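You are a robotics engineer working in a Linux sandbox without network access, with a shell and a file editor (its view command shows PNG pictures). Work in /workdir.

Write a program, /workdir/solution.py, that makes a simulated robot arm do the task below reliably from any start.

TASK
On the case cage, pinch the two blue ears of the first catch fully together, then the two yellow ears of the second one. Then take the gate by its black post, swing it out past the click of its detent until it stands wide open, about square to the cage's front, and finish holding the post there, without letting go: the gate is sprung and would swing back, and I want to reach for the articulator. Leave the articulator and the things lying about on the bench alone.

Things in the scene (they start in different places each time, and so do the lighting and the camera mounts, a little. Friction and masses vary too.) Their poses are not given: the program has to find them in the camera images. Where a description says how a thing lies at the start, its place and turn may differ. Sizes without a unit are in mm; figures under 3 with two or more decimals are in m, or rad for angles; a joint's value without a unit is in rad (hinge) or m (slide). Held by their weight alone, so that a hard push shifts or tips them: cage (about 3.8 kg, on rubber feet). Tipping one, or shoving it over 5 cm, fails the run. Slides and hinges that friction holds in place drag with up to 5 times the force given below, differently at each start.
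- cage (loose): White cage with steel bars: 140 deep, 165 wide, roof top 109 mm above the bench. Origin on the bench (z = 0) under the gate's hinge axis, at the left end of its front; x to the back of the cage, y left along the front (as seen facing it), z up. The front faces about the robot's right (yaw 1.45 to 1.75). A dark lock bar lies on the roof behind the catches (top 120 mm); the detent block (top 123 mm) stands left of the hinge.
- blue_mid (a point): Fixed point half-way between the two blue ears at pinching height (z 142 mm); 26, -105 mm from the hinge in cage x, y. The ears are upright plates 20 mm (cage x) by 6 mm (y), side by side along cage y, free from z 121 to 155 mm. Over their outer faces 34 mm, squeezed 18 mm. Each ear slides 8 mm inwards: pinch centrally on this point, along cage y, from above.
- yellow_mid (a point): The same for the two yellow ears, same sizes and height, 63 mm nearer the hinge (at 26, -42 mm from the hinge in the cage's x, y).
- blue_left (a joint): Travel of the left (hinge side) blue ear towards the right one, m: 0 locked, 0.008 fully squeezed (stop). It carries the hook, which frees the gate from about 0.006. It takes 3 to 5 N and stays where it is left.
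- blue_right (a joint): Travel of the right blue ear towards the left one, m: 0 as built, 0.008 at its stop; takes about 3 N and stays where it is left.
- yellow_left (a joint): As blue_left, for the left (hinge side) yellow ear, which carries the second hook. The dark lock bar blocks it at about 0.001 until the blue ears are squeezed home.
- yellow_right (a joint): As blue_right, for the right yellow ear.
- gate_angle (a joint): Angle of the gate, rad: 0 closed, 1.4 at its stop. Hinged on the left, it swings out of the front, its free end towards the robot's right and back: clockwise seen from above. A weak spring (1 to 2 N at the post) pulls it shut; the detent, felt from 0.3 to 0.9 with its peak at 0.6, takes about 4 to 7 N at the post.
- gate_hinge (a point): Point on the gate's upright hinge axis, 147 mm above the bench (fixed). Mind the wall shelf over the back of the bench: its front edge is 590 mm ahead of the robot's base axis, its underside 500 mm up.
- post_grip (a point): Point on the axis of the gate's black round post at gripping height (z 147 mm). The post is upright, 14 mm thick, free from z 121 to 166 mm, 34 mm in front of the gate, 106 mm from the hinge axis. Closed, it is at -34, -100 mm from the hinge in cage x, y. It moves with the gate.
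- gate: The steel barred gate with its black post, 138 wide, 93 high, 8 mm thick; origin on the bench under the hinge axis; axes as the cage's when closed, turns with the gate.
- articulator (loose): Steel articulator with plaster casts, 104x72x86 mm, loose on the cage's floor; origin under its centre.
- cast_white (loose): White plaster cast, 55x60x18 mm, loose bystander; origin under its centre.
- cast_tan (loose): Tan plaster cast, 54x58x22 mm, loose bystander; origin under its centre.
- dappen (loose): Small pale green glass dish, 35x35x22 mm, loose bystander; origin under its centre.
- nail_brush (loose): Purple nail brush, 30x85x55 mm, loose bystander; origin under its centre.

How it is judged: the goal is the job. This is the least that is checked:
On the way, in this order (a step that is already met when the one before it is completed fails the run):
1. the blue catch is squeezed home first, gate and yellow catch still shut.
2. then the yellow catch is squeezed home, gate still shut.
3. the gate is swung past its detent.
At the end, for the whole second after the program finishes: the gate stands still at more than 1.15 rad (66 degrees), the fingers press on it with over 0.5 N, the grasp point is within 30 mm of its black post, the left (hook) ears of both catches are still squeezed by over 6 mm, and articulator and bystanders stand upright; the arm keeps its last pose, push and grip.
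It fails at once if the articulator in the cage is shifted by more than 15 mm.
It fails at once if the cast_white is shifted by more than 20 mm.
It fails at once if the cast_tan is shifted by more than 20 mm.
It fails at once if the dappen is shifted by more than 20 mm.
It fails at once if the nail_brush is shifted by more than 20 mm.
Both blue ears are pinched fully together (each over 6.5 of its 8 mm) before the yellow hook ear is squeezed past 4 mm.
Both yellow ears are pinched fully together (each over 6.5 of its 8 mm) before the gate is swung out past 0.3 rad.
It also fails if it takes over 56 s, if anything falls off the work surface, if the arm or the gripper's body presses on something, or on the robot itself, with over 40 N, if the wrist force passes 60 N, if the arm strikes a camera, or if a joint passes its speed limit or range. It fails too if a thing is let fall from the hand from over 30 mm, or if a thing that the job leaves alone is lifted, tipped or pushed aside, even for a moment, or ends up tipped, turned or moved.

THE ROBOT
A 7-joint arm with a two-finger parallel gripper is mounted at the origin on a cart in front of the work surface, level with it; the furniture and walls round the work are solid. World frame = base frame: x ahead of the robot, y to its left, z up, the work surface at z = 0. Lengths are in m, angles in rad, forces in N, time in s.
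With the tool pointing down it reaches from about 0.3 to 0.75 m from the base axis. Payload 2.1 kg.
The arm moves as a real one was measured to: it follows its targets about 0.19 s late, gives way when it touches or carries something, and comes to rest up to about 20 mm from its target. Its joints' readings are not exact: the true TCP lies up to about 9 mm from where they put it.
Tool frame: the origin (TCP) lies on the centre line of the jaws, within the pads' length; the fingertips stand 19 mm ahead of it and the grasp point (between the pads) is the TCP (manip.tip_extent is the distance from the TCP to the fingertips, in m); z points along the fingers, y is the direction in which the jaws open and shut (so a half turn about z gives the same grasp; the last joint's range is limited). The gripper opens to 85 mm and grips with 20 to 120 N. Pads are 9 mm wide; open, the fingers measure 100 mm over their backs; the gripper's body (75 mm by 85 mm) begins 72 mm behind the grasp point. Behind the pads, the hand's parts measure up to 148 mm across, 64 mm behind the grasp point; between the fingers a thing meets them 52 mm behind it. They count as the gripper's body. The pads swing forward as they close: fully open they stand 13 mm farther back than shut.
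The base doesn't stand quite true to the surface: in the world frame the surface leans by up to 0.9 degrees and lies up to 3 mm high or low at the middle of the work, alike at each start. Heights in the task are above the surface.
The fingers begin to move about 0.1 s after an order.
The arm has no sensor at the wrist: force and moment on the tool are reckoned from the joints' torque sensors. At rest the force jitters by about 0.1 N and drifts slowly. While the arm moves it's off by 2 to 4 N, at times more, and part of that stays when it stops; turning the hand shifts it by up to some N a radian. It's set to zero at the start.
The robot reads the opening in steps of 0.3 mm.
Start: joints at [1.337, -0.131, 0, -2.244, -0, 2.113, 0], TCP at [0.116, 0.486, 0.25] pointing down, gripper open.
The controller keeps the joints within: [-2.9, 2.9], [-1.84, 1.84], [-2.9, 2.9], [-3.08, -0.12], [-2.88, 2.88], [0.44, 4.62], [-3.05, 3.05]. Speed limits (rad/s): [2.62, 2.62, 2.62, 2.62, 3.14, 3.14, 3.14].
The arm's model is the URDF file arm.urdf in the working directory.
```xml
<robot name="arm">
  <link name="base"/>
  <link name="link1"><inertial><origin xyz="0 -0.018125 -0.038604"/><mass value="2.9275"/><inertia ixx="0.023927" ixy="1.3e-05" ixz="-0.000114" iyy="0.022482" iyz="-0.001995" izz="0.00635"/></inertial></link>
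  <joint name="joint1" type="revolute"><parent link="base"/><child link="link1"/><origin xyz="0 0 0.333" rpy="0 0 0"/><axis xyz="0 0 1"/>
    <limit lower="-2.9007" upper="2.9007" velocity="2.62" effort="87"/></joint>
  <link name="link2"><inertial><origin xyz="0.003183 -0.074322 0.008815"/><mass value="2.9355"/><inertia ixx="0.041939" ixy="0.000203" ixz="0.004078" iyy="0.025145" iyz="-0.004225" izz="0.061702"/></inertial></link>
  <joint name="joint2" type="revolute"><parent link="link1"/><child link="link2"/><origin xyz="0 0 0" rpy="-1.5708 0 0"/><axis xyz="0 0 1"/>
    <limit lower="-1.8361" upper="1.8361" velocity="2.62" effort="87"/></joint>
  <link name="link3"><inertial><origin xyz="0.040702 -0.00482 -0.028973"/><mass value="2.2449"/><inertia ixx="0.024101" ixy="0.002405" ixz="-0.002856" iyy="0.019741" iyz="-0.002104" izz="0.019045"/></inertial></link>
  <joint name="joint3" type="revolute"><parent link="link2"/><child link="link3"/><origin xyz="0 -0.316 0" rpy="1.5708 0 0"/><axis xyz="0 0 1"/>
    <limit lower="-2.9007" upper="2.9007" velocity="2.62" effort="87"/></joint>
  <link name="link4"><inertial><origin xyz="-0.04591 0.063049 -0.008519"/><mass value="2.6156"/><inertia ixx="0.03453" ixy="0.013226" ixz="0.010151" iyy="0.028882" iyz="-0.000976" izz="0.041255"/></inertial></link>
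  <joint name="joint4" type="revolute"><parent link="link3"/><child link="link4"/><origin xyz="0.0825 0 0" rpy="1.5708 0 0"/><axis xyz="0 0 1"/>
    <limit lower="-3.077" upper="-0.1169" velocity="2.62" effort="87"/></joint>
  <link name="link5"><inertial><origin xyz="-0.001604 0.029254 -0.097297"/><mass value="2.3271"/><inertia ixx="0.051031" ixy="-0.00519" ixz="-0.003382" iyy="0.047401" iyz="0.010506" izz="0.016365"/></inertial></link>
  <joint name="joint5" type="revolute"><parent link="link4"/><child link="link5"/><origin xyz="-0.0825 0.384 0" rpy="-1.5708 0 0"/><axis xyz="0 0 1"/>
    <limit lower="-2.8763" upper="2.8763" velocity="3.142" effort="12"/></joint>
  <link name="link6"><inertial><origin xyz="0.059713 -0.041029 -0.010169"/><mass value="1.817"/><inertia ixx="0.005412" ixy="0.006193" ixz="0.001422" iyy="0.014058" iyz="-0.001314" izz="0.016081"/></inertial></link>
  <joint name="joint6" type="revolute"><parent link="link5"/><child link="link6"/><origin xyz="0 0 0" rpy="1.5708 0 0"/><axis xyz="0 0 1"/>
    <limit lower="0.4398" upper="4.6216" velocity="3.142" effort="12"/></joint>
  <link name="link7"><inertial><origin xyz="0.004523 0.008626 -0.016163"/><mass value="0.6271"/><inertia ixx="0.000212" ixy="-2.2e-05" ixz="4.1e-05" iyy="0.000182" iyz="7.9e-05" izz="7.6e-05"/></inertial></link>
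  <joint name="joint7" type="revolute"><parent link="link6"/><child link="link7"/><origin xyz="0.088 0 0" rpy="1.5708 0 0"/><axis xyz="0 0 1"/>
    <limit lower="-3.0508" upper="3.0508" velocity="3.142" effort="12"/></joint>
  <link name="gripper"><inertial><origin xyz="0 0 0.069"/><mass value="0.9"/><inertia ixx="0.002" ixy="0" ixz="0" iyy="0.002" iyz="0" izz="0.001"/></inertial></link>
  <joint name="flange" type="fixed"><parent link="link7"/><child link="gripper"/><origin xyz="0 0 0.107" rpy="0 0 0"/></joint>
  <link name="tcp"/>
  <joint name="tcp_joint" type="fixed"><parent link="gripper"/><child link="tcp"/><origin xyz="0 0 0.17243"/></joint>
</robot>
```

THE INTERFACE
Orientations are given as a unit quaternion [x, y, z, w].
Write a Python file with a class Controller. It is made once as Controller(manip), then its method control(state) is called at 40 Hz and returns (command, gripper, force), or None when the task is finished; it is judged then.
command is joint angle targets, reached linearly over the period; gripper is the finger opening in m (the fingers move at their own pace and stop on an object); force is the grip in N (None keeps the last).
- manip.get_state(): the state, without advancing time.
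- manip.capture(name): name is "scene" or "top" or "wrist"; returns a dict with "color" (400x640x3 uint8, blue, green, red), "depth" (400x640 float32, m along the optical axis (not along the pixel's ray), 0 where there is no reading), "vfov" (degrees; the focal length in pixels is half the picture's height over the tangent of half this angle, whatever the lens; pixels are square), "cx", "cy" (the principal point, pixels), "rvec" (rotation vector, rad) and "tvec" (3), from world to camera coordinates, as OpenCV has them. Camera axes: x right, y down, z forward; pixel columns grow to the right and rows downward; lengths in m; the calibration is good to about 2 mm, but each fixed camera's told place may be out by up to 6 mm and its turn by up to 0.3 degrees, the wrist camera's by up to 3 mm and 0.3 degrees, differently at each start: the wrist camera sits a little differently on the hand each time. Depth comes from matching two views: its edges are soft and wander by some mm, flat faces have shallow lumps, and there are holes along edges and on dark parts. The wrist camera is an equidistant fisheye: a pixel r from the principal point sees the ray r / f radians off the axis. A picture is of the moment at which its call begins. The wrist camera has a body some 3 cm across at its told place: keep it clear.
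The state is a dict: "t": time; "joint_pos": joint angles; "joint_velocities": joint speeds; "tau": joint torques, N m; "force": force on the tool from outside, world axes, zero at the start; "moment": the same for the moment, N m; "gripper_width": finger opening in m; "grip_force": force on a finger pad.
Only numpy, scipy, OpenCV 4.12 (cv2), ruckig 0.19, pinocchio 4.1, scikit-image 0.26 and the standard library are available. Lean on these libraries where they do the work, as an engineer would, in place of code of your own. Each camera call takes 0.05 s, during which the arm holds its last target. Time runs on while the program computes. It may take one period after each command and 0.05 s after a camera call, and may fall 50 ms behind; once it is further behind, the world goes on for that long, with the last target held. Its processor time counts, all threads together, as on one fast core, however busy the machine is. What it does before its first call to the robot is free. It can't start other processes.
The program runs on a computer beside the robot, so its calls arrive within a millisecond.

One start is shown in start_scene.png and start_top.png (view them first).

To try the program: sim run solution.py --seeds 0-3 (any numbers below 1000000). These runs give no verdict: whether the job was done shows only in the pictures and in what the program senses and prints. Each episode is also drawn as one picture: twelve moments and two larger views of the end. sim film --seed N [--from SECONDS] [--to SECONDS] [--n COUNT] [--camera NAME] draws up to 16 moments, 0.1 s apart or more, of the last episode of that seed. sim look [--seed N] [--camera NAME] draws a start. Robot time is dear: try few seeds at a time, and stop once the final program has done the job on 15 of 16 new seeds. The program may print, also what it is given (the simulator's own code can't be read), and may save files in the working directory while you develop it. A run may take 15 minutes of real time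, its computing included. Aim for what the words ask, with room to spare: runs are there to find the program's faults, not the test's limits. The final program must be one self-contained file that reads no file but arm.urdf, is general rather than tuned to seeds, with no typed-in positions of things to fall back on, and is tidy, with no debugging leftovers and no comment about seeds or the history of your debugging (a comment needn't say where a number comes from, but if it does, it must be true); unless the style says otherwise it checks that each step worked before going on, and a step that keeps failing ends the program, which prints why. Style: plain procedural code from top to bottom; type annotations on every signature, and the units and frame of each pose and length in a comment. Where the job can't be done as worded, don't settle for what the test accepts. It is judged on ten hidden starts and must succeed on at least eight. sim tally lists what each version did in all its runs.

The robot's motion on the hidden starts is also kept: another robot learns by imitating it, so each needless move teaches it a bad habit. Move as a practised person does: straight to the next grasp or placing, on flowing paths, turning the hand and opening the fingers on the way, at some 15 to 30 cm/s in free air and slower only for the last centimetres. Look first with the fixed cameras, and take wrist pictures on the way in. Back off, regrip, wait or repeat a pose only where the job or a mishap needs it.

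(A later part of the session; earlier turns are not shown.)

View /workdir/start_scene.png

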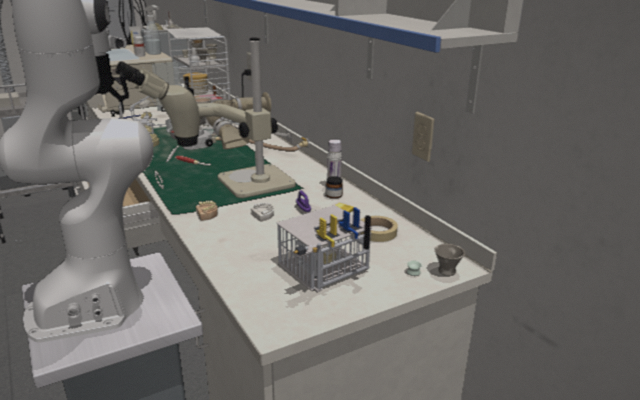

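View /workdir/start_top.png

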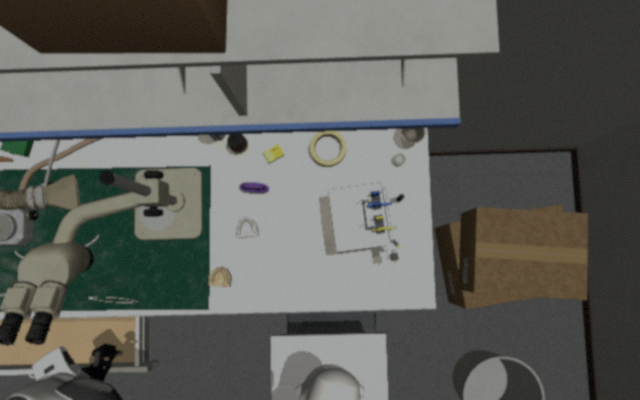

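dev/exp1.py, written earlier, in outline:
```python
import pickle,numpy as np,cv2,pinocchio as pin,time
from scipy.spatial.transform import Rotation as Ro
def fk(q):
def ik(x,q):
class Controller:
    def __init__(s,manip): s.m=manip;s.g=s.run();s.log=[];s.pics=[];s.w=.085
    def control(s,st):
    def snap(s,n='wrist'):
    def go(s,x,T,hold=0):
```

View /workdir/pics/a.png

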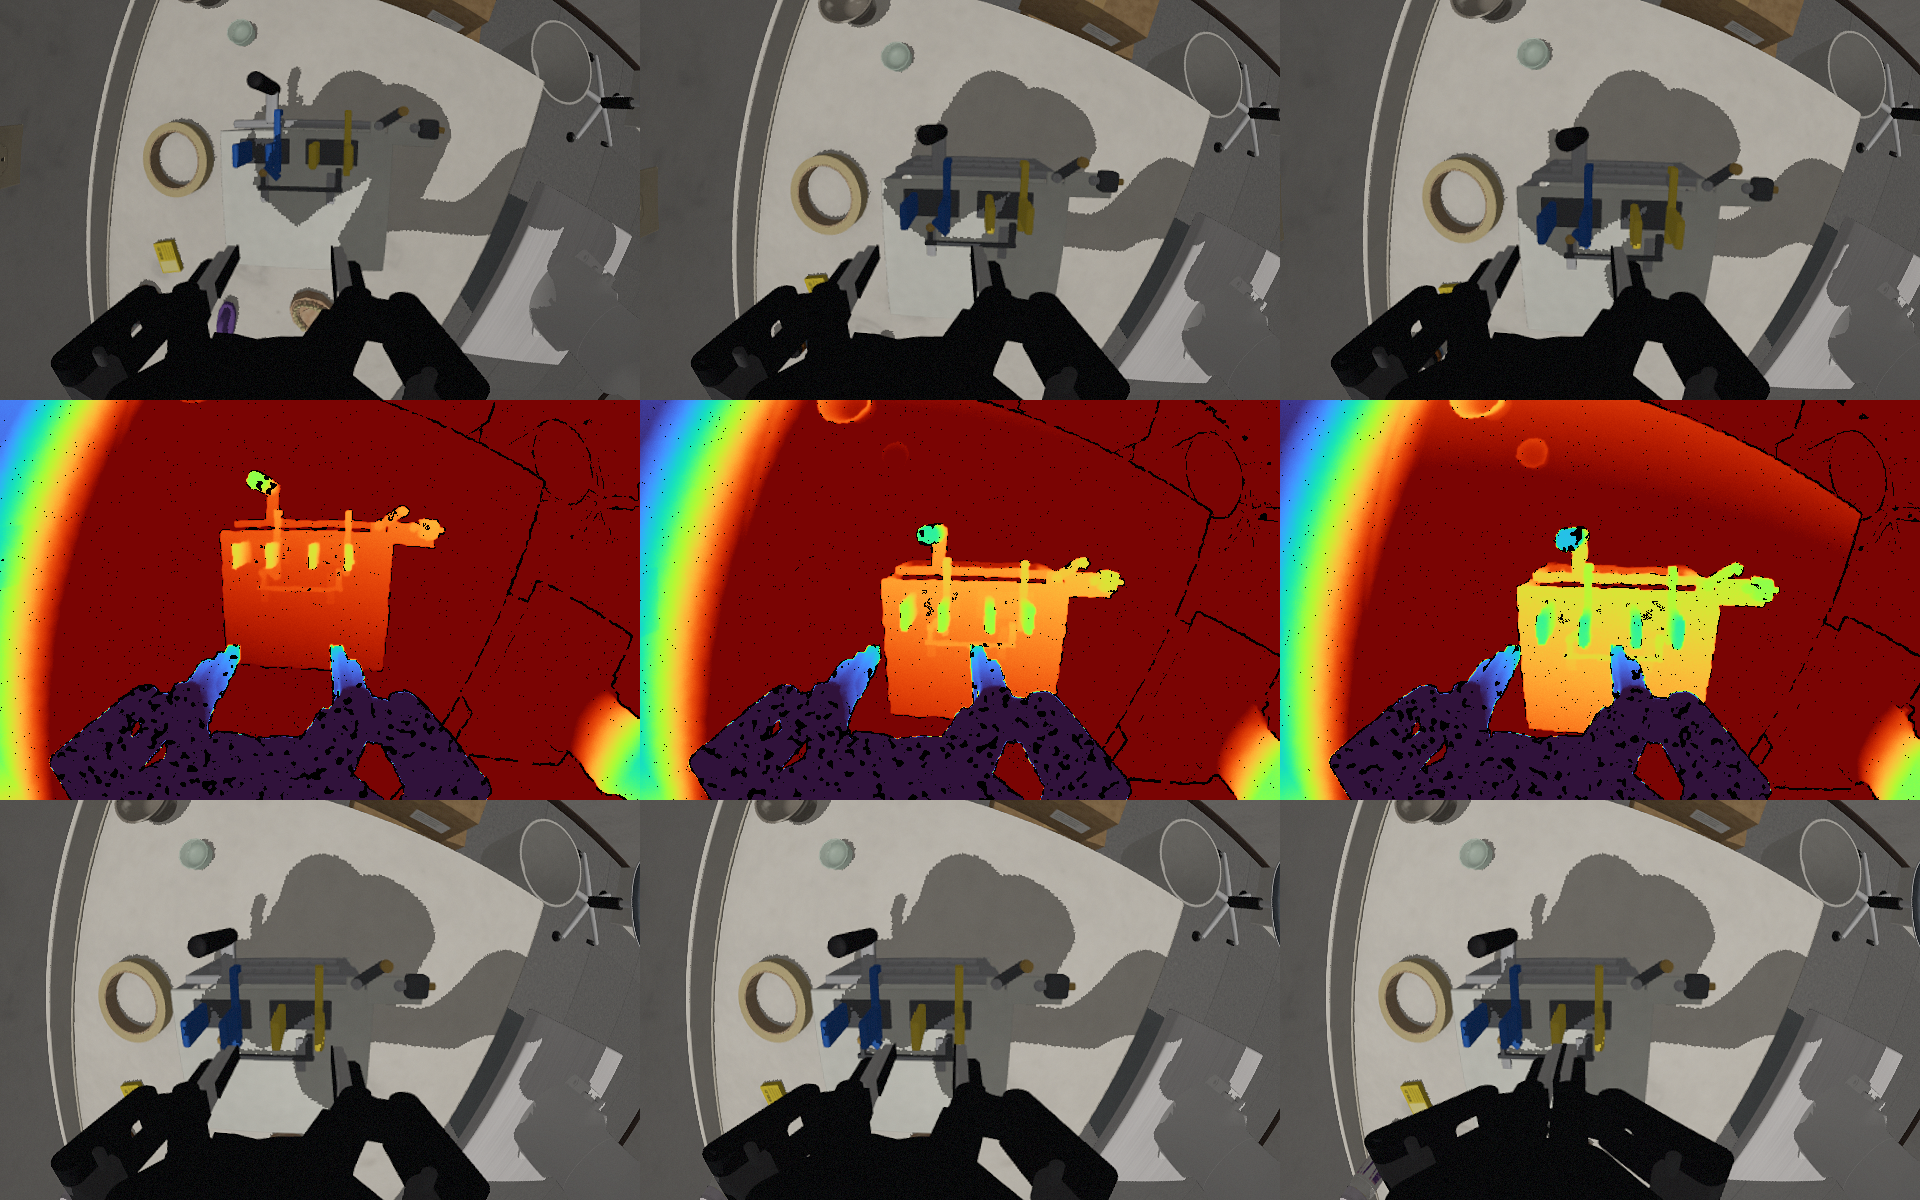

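```bash
cd /workdir; cat > dev/id.py <<'E'
import sys;sys.path.insert(0,'dev')
from exp1 import *
import glob
from scipy.optimize import least_squares
np.set_printoptions(precision=3,suppress=True,linewidth=220)
log,pics=pickle.load(open(sorted(glob.glob('data/exp1_*'))[-1],'rb'))
t=np.array([s['t'] for s,_ in log]);Q=np.array([s['joint_pos'] for s,_ in log]);V=np.array([s['joint_velocities'] for s,_ in log]);C=np.array([c for _,c in log]);TAU=np.array([s['tau'] for s,_ in log])
from scipy.signal import savgol_filter
Vs=savgol_filter(V,7,2,axis=0);A=savgol_filter(V,7,2,axis=0,deriv=1,delta=.025)
Kq=np.array([40,30,50,25,35,25,10.]);Kx=np.array([750,750,750,15,15,15.]);Dq=np.array([4,6,5,5,3,2,1.]);Dx=np.array([37,37,37,2,2,2.])
for Kx in (Kx,np.array([400,400,400,15,15,15.])):
 for dl in(0.025,.05,.075):
  Cd=np.array([np.interp(t-dl,t,C[:,j]) for j in range(7)]).T
  R=[]
  for i in range(len(t)):
    J=pin.computeFrameJacobian(m,dd,Q[i],m.getFrameId('gripper'),pin.LOCAL_WORLD_ALIGNED)
    u=(np.diag(Kq)+J.T@np.diag(Kx)@J)@(Cd[i]-Q[i])-(np.diag(Dq)+J.T@np.diag(Dx)@J)@Vs[i]
    R.append(u-(pin.rnea(m,dd,Q[i],Vs[i],A[i])-pin.rnea(m,dd,Q[i],0*Q[i],0*Q[i])))
  R=np.array(R);out=[]
  for j in range(7):
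    k=(abs(Vs[:,j])>.02)&(t>.3)
    if k.sum()<8: continue
    X=np.c_[np.sign(Vs[k,j]),Vs[k,j],A[k,j],np.ones(k.sum())];p=np.linalg.lstsq(X,R[k,j],rcond=None)[0];print(Kx[0],dl,j,p,(X@p-R[k,j]).std().round(3))
  if dl==.05: print(np.c_[t,R,Vs][::10])
E
python3 dev/id.py
```

```text
750.0 0.025 0 [ 1.119 16.16   3.359 -1.119] 1.019
750.0 0.025 1 [ 2.151  4.064  1.983 -1.808] 0.658
750.0 0.025 2 [ 6.544 99.13  -7.043 -6.544] 0.106
750.0 0.025 3 [1.722 8.504 1.394 1.623] 0.739
750.0 0.025 4 [ 1.477 -2.931 -1.871 -1.013] 0.116
750.0 0.025 5 [1.252 3.199 0.044 0.487] 0.614
750.0 0.025 6 [ 0.199  0.964  0.172 -0.199] 0.04
750.0 0.05 0 [ 0.986 12.709  2.501 -0.986] 0.779
750.0 0.05 1 [ 2.007  3.354  1.642 -1.821] 0.577
750.0 0.05 2 [ 5.247 74.634 -6.846 -5.247] 0.089
750.0 0.05 3 [1.653 7.188 0.948 1.625] 0.597
750.0 0.05 4 [ 1.305 -2.973 -1.53  -0.784] 0.095
750.0 0.05 5 [ 1.223  2.161 -0.049  0.472] 0.519
750.0 0.05 6 [ 0.199  0.621  0.117 -0.199] 0.024
[[  0.     -0.111  -0.053  -0.105  -0.114  -0.009   0.042  -0.012  -0.002  -0.001  -0.004   0.001   0.001   0.005   0.   ]
 [  0.3    -0.748  -0.424  -0.608  -0.421  -0.104  -0.033  -0.094  -0.002   0.001  -0.003  -0.001   0.001   0.001  -0.   ]
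 [  0.55   -4.41   -3.503  -3.588  -1.403  -0.704  -0.347  -0.622  -0.055   0.001  -0.001  -0.042   0.001   0.     -0.067]
 [  0.8    -8.189  -5.901  -7.016  -2.396  -1.363  -0.768  -0.78   -0.253  -0.195  -0.002  -0.229  -0.001   0.     -0.378]
 [  1.05  -11.758  -6.367  -9.936  -3.357  -1.775  -1.277  -0.998  -0.466  -0.422  -0.014  -0.409  -0.04   -0.     -0.673]
 [  1.3   -14.614  -5.555 -11.866  -3.191  -2.121  -1.38   -1.215  -0.735  -0.5    -0.021  -0.453  -0.041   0.002  -1.017]
 [  1.55  -15.661  -3.558 -12.111  -1.575  -2.252  -0.424  -1.315  -0.996  -0.392  -0.018  -0.321  -0.02   -0.     -1.332]
 [  1.8   -14.313  -1.114 -10.723   0.803  -1.924   1.385  -1.232  -1.087  -0.089  -0.001  -0.068   0.001   0.081  -1.432]
 [  2.05  -11.301   1.674  -8.44    5.373  -0.851   2.359  -1.032  -0.925   0.132   0.001   0.044   0.001   0.224  -1.242]
 [  2.3    -7.981   1.689  -5.855   6.814   0.164   2.795  -0.826  -0.628   0.405  -0.      0.33    0.012   0.127  -0.89 ]
 [  2.55   -5.106   0.92   -3.585   5.92    0.415   2.488  -0.605  -0.366   0.416   0.      0.359   0.04    0.051  -0.561]
 [  2.8    -2.378  -0.268  -1.187   4.642   0.579   2.039  -0.453  -0.161   0.245  -0.001   0.225   0.022   0.003  -0.26 ]
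 [  3.05   -0.779  -1.027   0.366   3.674   0.669   1.588  -0.38   -0.027   0.072   0.      0.069   0.005   0.002  -0.055]
 [  3.3    -0.487  -1.192   0.722   3.457   0.687   1.457  -0.391   0.001  -0.      0.002   0.002  -0.002   0.     -0.002]
 [  3.55   -0.44   -1.108   0.771   3.389   0.669   1.446  -0.401  -0.001  -0.002   0.      0.001   0.001  -0.001  -0.001]
 [  3.8    -0.463  -1.176   0.748   3.411   0.662   1.453  -0.4     0.      0.      0.001   0.      0.002  -0.001   0.001]
 [  4.1    -1.252  -0.078   0.101   3.462   0.657   1.667  -0.416   0.001  -0.      0.002   0.      0.     -0.001  -0.006]
 [  4.35   -3.209   3.408  -1.567   3.367   0.606   2.09   -0.474  -0.086   0.195   0.001   0.101   0.011   0.128  -0.097]
 [  4.6    -2.023   1.865  -0.783   3.515   0.653   1.89   -0.406  -0.107   0.367   0.      0.217   0.017   0.121  -0.11 ]
 [  4.85   -0.47   -1.626   0.693   3.857   0.705   1.707  -0.389  -0.007   0.123  -0.      0.092   0.001  -0.001  -0.006]
 [  5.1    -0.27   -2.158   0.914   3.536   0.705   1.425  -0.387  -0.      0.001   0.      0.013  -0.     -0.     -0.002]
 [  5.35   -0.179  -2.098   1.006   3.461   0.698   1.41   -0.396  -0.002   0.     -0.001  -0.001  -0.     -0.     -0.001]
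 [  5.65   -0.22   -1.896   0.967   3.277   0.695   1.396  -0.403  -0.001   0.001  -0.001  -0.     -0.      0.001   0.002]
 [  5.9    -0.202   2.244   0.978  -1.073   0.706   1.25   -0.409   0.001   0.04    0.      0.002   0.004   0.046  -0.001]
 [  6.15   -0.241   0.821   0.941  -0.669   0.708   1.092  -0.395   0.001   0.13    0.     -0.034   0.002   0.135  -0.002]
 [  6.4    -0.265  -1.197   0.909   0.907   0.709   1.314  -0.398  -0.      0.008   0.001   0.001  -0.      0.006   0.001]
 [  6.65   -0.277  -1.791   0.907   1.212   0.711   1.342  -0.394   0.002  -0.001   0.001  -0.      0.      0.      0.   ]
 [  6.9    -0.181  -1.828   1.003   1.21    0.704   1.344  -0.403  -0.001   0.001  -0.001   0.      0.001   0.001  -0.   ]
 [  7.3    -0.397  -2.143   0.812   0.485   0.706   1.213  -0.406  -0.001   0.002  -0.001  -0.001   0.001  -0.002  -0.002]
 [  7.55   -0.534  -2.494   0.696   0.393   0.722   1.211  -0.393   0.      0.001  -0.     -0.008  -0.002   0.001  -0.002]
 [  7.8    -0.553  -2.496   0.673   0.407   0.714   1.217  -0.396   0.     -0.002   0.      0.001  -0.     -0.     -0.001]
 [  8.05    0.146  -2.578   1.27    0.404   0.707   1.226  -0.371   0.001   0.001  -0.      0.      0.001  -0.001   0.   ]
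 [  8.3     0.69   -2.747   1.415   0.455   0.724   1.247  -0.252  -0.     -0.      0.017  -0.005   0.002  -0.     -0.   ]
 [  8.55    0.412  -2.708   1.149   0.415   0.722   1.233  -0.254   0.002   0.      0.      0.001   0.      0.001  -0.   ]
 [  8.8     0.546  -2.678   1.273   0.556   0.71    1.266  -0.265  -0.001  -0.     -0.001  -0.      0.001  -0.     -0.   ]
 [  9.05    0.727  -2.199   1.398   1.492   0.715   1.374  -0.244  -0.      0.001   0.002   0.001   0.001   0.008   0.   ]
 [  9.3     0.694  -2.297   1.377   1.563   0.725   1.392  -0.233   0.002  -0.     -0.001   0.     -0.001  -0.001  -0.002]
 [  9.55    0.682  -2.155   1.353   1.448   0.711   1.363  -0.245  -0.      0.      0.      0.001   0.001   0.001   0.   ]
 [  9.8    -1.075  -2.203  -0.096   1.697   0.702   1.394  -0.332  -0.001   0.001  -0.002   0.      0.001   0.003   0.   ]
 [ 10.05   -0.899  -2.184   0.02    1.715   0.704   1.414  -0.347  -0.003   0.001   0.     -0.002  -0.     -0.002   0.001]
 [ 10.3    -0.872  -2.067   0.06    1.615   0.715   1.373  -0.343   0.001  -0.001  -0.     -0.     -0.002   0.002   0.002]
 [ 10.55   -2.032  -2.659  -0.892   0.191   0.541   0.44   -0.416  -0.009   0.      0.001   0.      0.     -0.001  -0.   ]
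 [ 10.8    -3.867  -5.038  -2.59   -1.465   0.005  -1.561  -0.45   -0.111  -0.066   0.001  -0.112  -0.002  -0.12   -0.096]
 [ 11.05   -1.755  -4.743  -0.93   -0.162  -0.323  -0.825  -0.384  -0.101  -0.178   0.001  -0.145   0.     -0.16   -0.085]
 [ 11.3    -0.385  -3.828   0.457   0.488  -0.289  -0.508  -0.376  -0.     -0.048   0.001  -0.041  -0.     -0.004  -0.001]
 [ 11.55   -0.353  -3.587   0.487   0.601  -0.288  -0.409  -0.38   -0.001   0.001   0.001  -0.004  -0.     -0.002   0.   ]
 [ 11.8    -0.347  -3.617   0.499   0.653  -0.288  -0.401  -0.383  -0.     -0.001   0.     -0.001  -0.     -0.002   0.001]
 [ 12.15   -0.35   -3.567   0.505   0.621  -0.3    -0.415  -0.385   0.001  -0.     -0.001   0.      0.002  -0.      0.   ]
 [ 12.4    -0.366  -3.62    0.478   0.629  -0.298  -0.411  -0.383  -0.     -0.001   0.001   0.001   0.002  -0.002   0.   ]
 [ 12.7    -0.378  -3.687   0.469   0.703  -0.29   -0.394  -0.38   -0.      0.001  -0.     -0.      0.     -0.001  -0.001]
 [ 12.95   -0.343  -3.595   0.489   0.675  -0.29   -0.402  -0.378  -0.001  -0.001   0.002  -0.002   0.001  -0.001  -0.001]
 [ 13.2    -0.357  -3.665   0.497   0.692  -0.279  -0.399  -0.382  -0.     -0.001  -0.001  -0.001  -0.002  -0.001   0.   ]
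 [ 13.5    -0.338  -3.572   0.518   0.62   -0.282  -0.411  -0.38    0.     -0.     -0.002   0.     -0.002  -0.001  -0.001]
 [ 13.75   -0.397  -3.555   0.45    0.601  -0.281  -0.428  -0.38    0.     -0.002   0.      0.001  -0.002   0.001   0.001]]
750.0 0.075 0 [ 0.858  9.227  1.738 -0.858] 0.572
750.0 0.075 1 [ 1.865  2.576  1.313 -1.843] 0.526
750.0 0.075 2 [ 3.969 51.343 -5.676 -3.969] 0.069
750.0 0.075 3 [1.585 5.788 0.527 1.633] 0.466
750.0 0.075 4 [ 1.134 -2.842 -1.165 -0.557] 0.071
750.0 0.075 5 [ 1.19   1.077 -0.135  0.466] 0.427
750.0 0.075 6 [ 0.199  0.276  0.07  -0.199] 0.011
400.0 0.025 0 [ 0.548  7.491  1.551 -0.548] 0.379
400.0 0.025 1 [ 1.301  2.18   1.085 -1.291] 0.245
400.0 0.025 2 [ 2.104 35.758  0.104 -2.104] 0.043
400.0 0.025 3 [1.143 3.633 0.94  1.077] 0.271
400.0 0.025 4 [ 0.993  0.338 -0.62  -0.405] 0.045
400.0 0.025 5 [0.979 1.638 0.26  0.346] 0.159
400.0 0.025 6 [ 0.199  0.964  0.172 -0.199] 0.04
400.0 0.05 0 [ 0.477  5.257  1.027 -0.477] 0.242
400.0 0.05 1 [ 1.213  1.569  0.836 -1.298] 0.185
400.0 0.05 2 [ 1.436 22.979  0.197 -1.436] 0.034
400.0 0.05 3 [1.091 2.751 0.635 1.079] 0.183
400.0 0.05 4 [ 0.89   0.047 -0.449 -0.262] 0.034
400.0 0.05 5 [0.945 0.946 0.17  0.345] 0.099
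400.0 0.05 6 [ 0.199  0.621  0.117 -0.199] 0.024
[[ 0.    -0.11  -0.043 -0.105 -0.086 -0.009  0.054 -0.012 -0.002 -0.001 -0.004  0.001  0.001  0.005  0.   ]
 [ 0.3   -0.433 -0.348 -0.289 -0.27  -0.075  0.039 -0.094 -0.002  0.001 -0.003 -0.001  0.001  0.001 -0.   ]
 [ 0.55  -2.012 -2.731 -1.157 -0.714 -0.482  0.06  -0.622 -0.055  0.001 -0.001 -0.042  0.001  0.    -0.067]
 [ 0.8   -3.34  -3.637 -2.1   -1.238 -0.905  0.092 -0.78  -0.253 -0.195 -0.002 -0.229 -0.001  0.    -0.378]
 [ 1.05  -4.831 -3.732 -2.911 -1.471 -1.085 -0.046 -0.998 -0.466 -0.422 -0.014 -0.409 -0.04  -0.    -0.673]
 [ 1.3   -6.153 -3.352 -3.343 -1.14  -1.209 -0.116 -1.215 -0.735 -0.5   -0.021 -0.453 -0.041  0.002 -1.017]
 [ 1.55  -6.757 -2.3   -3.277 -0.352 -1.209  0.387 -1.315 -0.996 -0.392 -0.018 -0.321 -0.02  -0.    -1.332]
 [ 1.8   -6.167 -1.028 -2.721  0.584 -0.932  1.401 -1.232 -1.087 -0.089 -0.001 -0.068  0.001  0.081 -1.432]
 [ 2.05  -4.797  1.066 -2.036  3.316 -0.161  1.536 -1.032 -0.925  0.132  0.001  0.044  0.001  0.224 -1.242]
 [ 2.3   -3.315  0.917 -1.2    3.539  0.567  1.514 -0.826 -0.628  0.405 -0.     0.33   0.012  0.127 -0.89 ]
 [ 2.55  -2.157  0.371 -0.605  3.076  0.63   1.396 -0.605 -0.366  0.416  0.     0.359  0.04   0.051 -0.561]
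 [ 2.8   -1.159 -0.15   0.049  2.517  0.661  1.296 -0.453 -0.161  0.245 -0.001  0.225  0.022  0.003 -0.26 ]
 [ 3.05  -0.66  -0.485  0.485  2.194  0.677  1.135 -0.38  -0.027  0.072  0.     0.069  0.005  0.002 -0.055]
 [ 3.3   -0.461 -0.63   0.746  2.182  0.689  1.081 -0.391  0.001 -0.     0.002  0.002 -0.002  0.    -0.002]
 [ 3.55  -0.413 -0.558  0.796  2.129  0.671  1.073 -0.401 -0.001 -0.002  0.     0.001  0.001 -0.001 -0.001]
 [ 3.8   -0.438 -0.625  0.772  2.151  0.664  1.08  -0.4    0.     0.     0.001  0.     0.002 -0.001  0.001]
 [ 4.1   -0.922  0.025  0.436  2.281  0.679  1.257 -0.416  0.001 -0.     0.002  0.     0.    -0.001 -0.006]
 [ 4.35  -1.568  1.282  0.102  2.523  0.705  1.487 -0.474 -0.086  0.195  0.001  0.101  0.011  0.128 -0.097]
 [ 4.6   -0.976  0.261  0.276  2.385  0.703  1.286 -0.406 -0.107  0.367  0.     0.217  0.017  0.121 -0.11 ]
 [ 4.85  -0.513 -0.752  0.649  2.208  0.703  1.234 -0.389 -0.007  0.123 -0.     0.092  0.001 -0.001 -0.006]
 [ 5.1   -0.316 -1.237  0.867  2.161  0.703  1.053 -0.387 -0.     0.001  0.     0.013 -0.    -0.    -0.002]
 [ 5.35  -0.225 -1.25   0.959  2.178  0.696  1.061 -0.396 -0.002  0.    -0.001 -0.001 -0.    -0.    -0.001]
 [ 5.65  -0.267 -1.121  0.92   2.057  0.692  1.061 -0.403 -0.001  0.001 -0.001 -0.    -0.     0.001  0.002]
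 [ 5.9   -0.268  0.605  0.913 -0.187  0.703  1.364 -0.409  0.001  0.04   0.     0.002  0.004  0.046 -0.001]
 [ 6.15  -0.3   -0.415  0.882  0.18   0.706  1.248 -0.395  0.001  0.13   0.    -0.034  0.002  0.135 -0.002]
 [ 6.4   -0.315 -0.662  0.859  0.435  0.707  1.21  -0.398 -0.     0.008  0.001  0.001 -0.     0.006  0.001]
 [ 6.65  -0.325 -1.251  0.859  0.743  0.709  1.239 -0.394  0.002 -0.001  0.001 -0.     0.     0.     0.   ]
 [ 6.9   -0.231 -1.287  0.953  0.74   0.702  1.24  -0.403 -0.001  0.001 -0.001  0.     0.001  0.001 -0.   ]
 [ 7.3   -0.374 -1.572  0.835  0.269  0.707  1.2   -0.406 -0.001  0.002 -0.001 -0.001  0.001 -0.002 -0.002]
 [ 7.55  -0.471 -1.82   0.759  0.206  0.724  1.218 -0.393  0.     0.001 -0.    -0.008 -0.002  0.001 -0.002]
 [ 7.8   -0.492 -1.772  0.734  0.156  0.715  1.208 -0.396  0.    -0.002  0.     0.001 -0.    -0.    -0.001]
 [ 8.05  -0.045 -1.851  1.078  0.173  0.702  1.224 -0.371  0.001  0.001 -0.     0.     0.001 -0.001  0.   ]
 [ 8.3    0.235 -1.981  0.959  0.219  0.711  1.248 -0.252 -0.    -0.     0.017 -0.005  0.002 -0.    -0.   ]
 [ 8.55   0.115 -1.921  0.853  0.154  0.713  1.227 -0.254  0.002  0.     0.     0.001  0.     0.001 -0.   ]
 [ 8.8    0.239 -1.896  0.966  0.254  0.701  1.246 -0.265 -0.001 -0.    -0.001 -0.     0.001 -0.    -0.   ]
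 [ 9.05   0.332 -1.482  1.004  0.874  0.704  1.239 -0.244 -0.     0.001  0.002  0.001  0.001  0.008  0.   ]
 [ 9.3    0.32  -1.589  1.003  0.959  0.714  1.261 -0.233  0.002 -0.    -0.001  0.    -0.001 -0.001 -0.002]
 [ 9.55   0.313 -1.447  0.985  0.844  0.7    1.231 -0.245 -0.     0.     0.     0.001  0.001  0.001  0.   ]
 [ 9.8   -0.726 -1.504  0.252  1.04   0.712  1.243 -0.332 -0.001  0.001 -0.002  0.     0.001  0.003  0.   ]
 [10.05  -0.641 -1.487  0.278  1.062  0.711  1.264 -0.347 -0.003  0.001  0.    -0.002 -0.    -0.002  0.001]
 [10.3   -0.628 -1.37   0.303  0.961  0.722  1.223 -0.343  0.001 -0.001 -0.    -0.    -0.002  0.002  0.002]
 [10.55  -1.152 -1.849 -0.012  0.021  0.566  0.466 -0.416 -0.009  0.     0.001  0.     0.    -0.001 -0.   ]
 [10.8   -1.658 -3.282 -0.382 -0.663  0.071 -1.102 -0.45  -0.111 -0.066  0.001 -0.112 -0.002 -0.12  -0.096]
 [11.05  -0.82  -2.729  0.006 -0.076 -0.282 -0.546 -0.384 -0.101 -0.178  0.001 -0.145  0.    -0.16  -0.085]
 [11.3   -0.294 -2.57   0.547  0.205 -0.285 -0.444 -0.376 -0.    -0.048  0.001 -0.041 -0.    -0.004 -0.001]
 [11.55  -0.262 -2.32   0.577  0.181 -0.284 -0.391 -0.38  -0.001  0.001  0.001 -0.004 -0.    -0.002  0.   ]
 [11.8   -0.258 -2.333  0.588  0.21  -0.284 -0.389 -0.383 -0.    -0.001  0.    -0.001 -0.    -0.002  0.001]
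 [12.15  -0.26  -2.282  0.595  0.177 -0.295 -0.403 -0.385  0.001 -0.    -0.001  0.     0.002 -0.     0.   ]
 [12.4   -0.276 -2.334  0.567  0.184 -0.293 -0.399 -0.383 -0.    -0.001  0.001  0.001  0.002 -0.002  0.   ]
 [12.7   -0.289 -2.401  0.558  0.257 -0.286 -0.383 -0.38  -0.     0.001 -0.    -0.     0.    -0.001 -0.001]
 [12.95  -0.254 -2.309  0.577  0.229 -0.286 -0.39  -0.378 -0.001 -0.001  0.002 -0.002  0.001 -0.001 -0.001]
 [13.2   -0.266 -2.377  0.587  0.246 -0.275 -0.387 -0.382 -0.    -0.001 -0.001 -0.001 -0.002 -0.001  0.   ]
 [13.5   -0.249 -2.285  0.607  0.173 -0.278 -0.4   -0.38   0.    -0.    -0.002  0.    -0.002 -0.001 -0.001]
 [13.75  -0.307 -2.268  0.54   0.155 -0.276 -0.416 -0.38   0.    -0.002  0.     0.001 -0.002  0.001  0.001]]
400.0 0.075 0 [ 0.409  3.002  0.562 -0.409] 0.128
400.0 0.075 1 [ 1.128  0.903  0.597 -1.31 ] 0.183
400.0 0.075 2 [ 0.779 10.848  0.799 -0.779] 0.026
400.0 0.075 3 [1.039 1.812 0.346 1.085] 0.113
400.0 0.075 4 [ 0.786 -0.14  -0.26  -0.119] 0.022
400.0 0.075 5 [0.908 0.202 0.084 0.35 ] 0.052
400.0 0.075 6 [ 0.199  0.276  0.07  -0.199] 0.011
```

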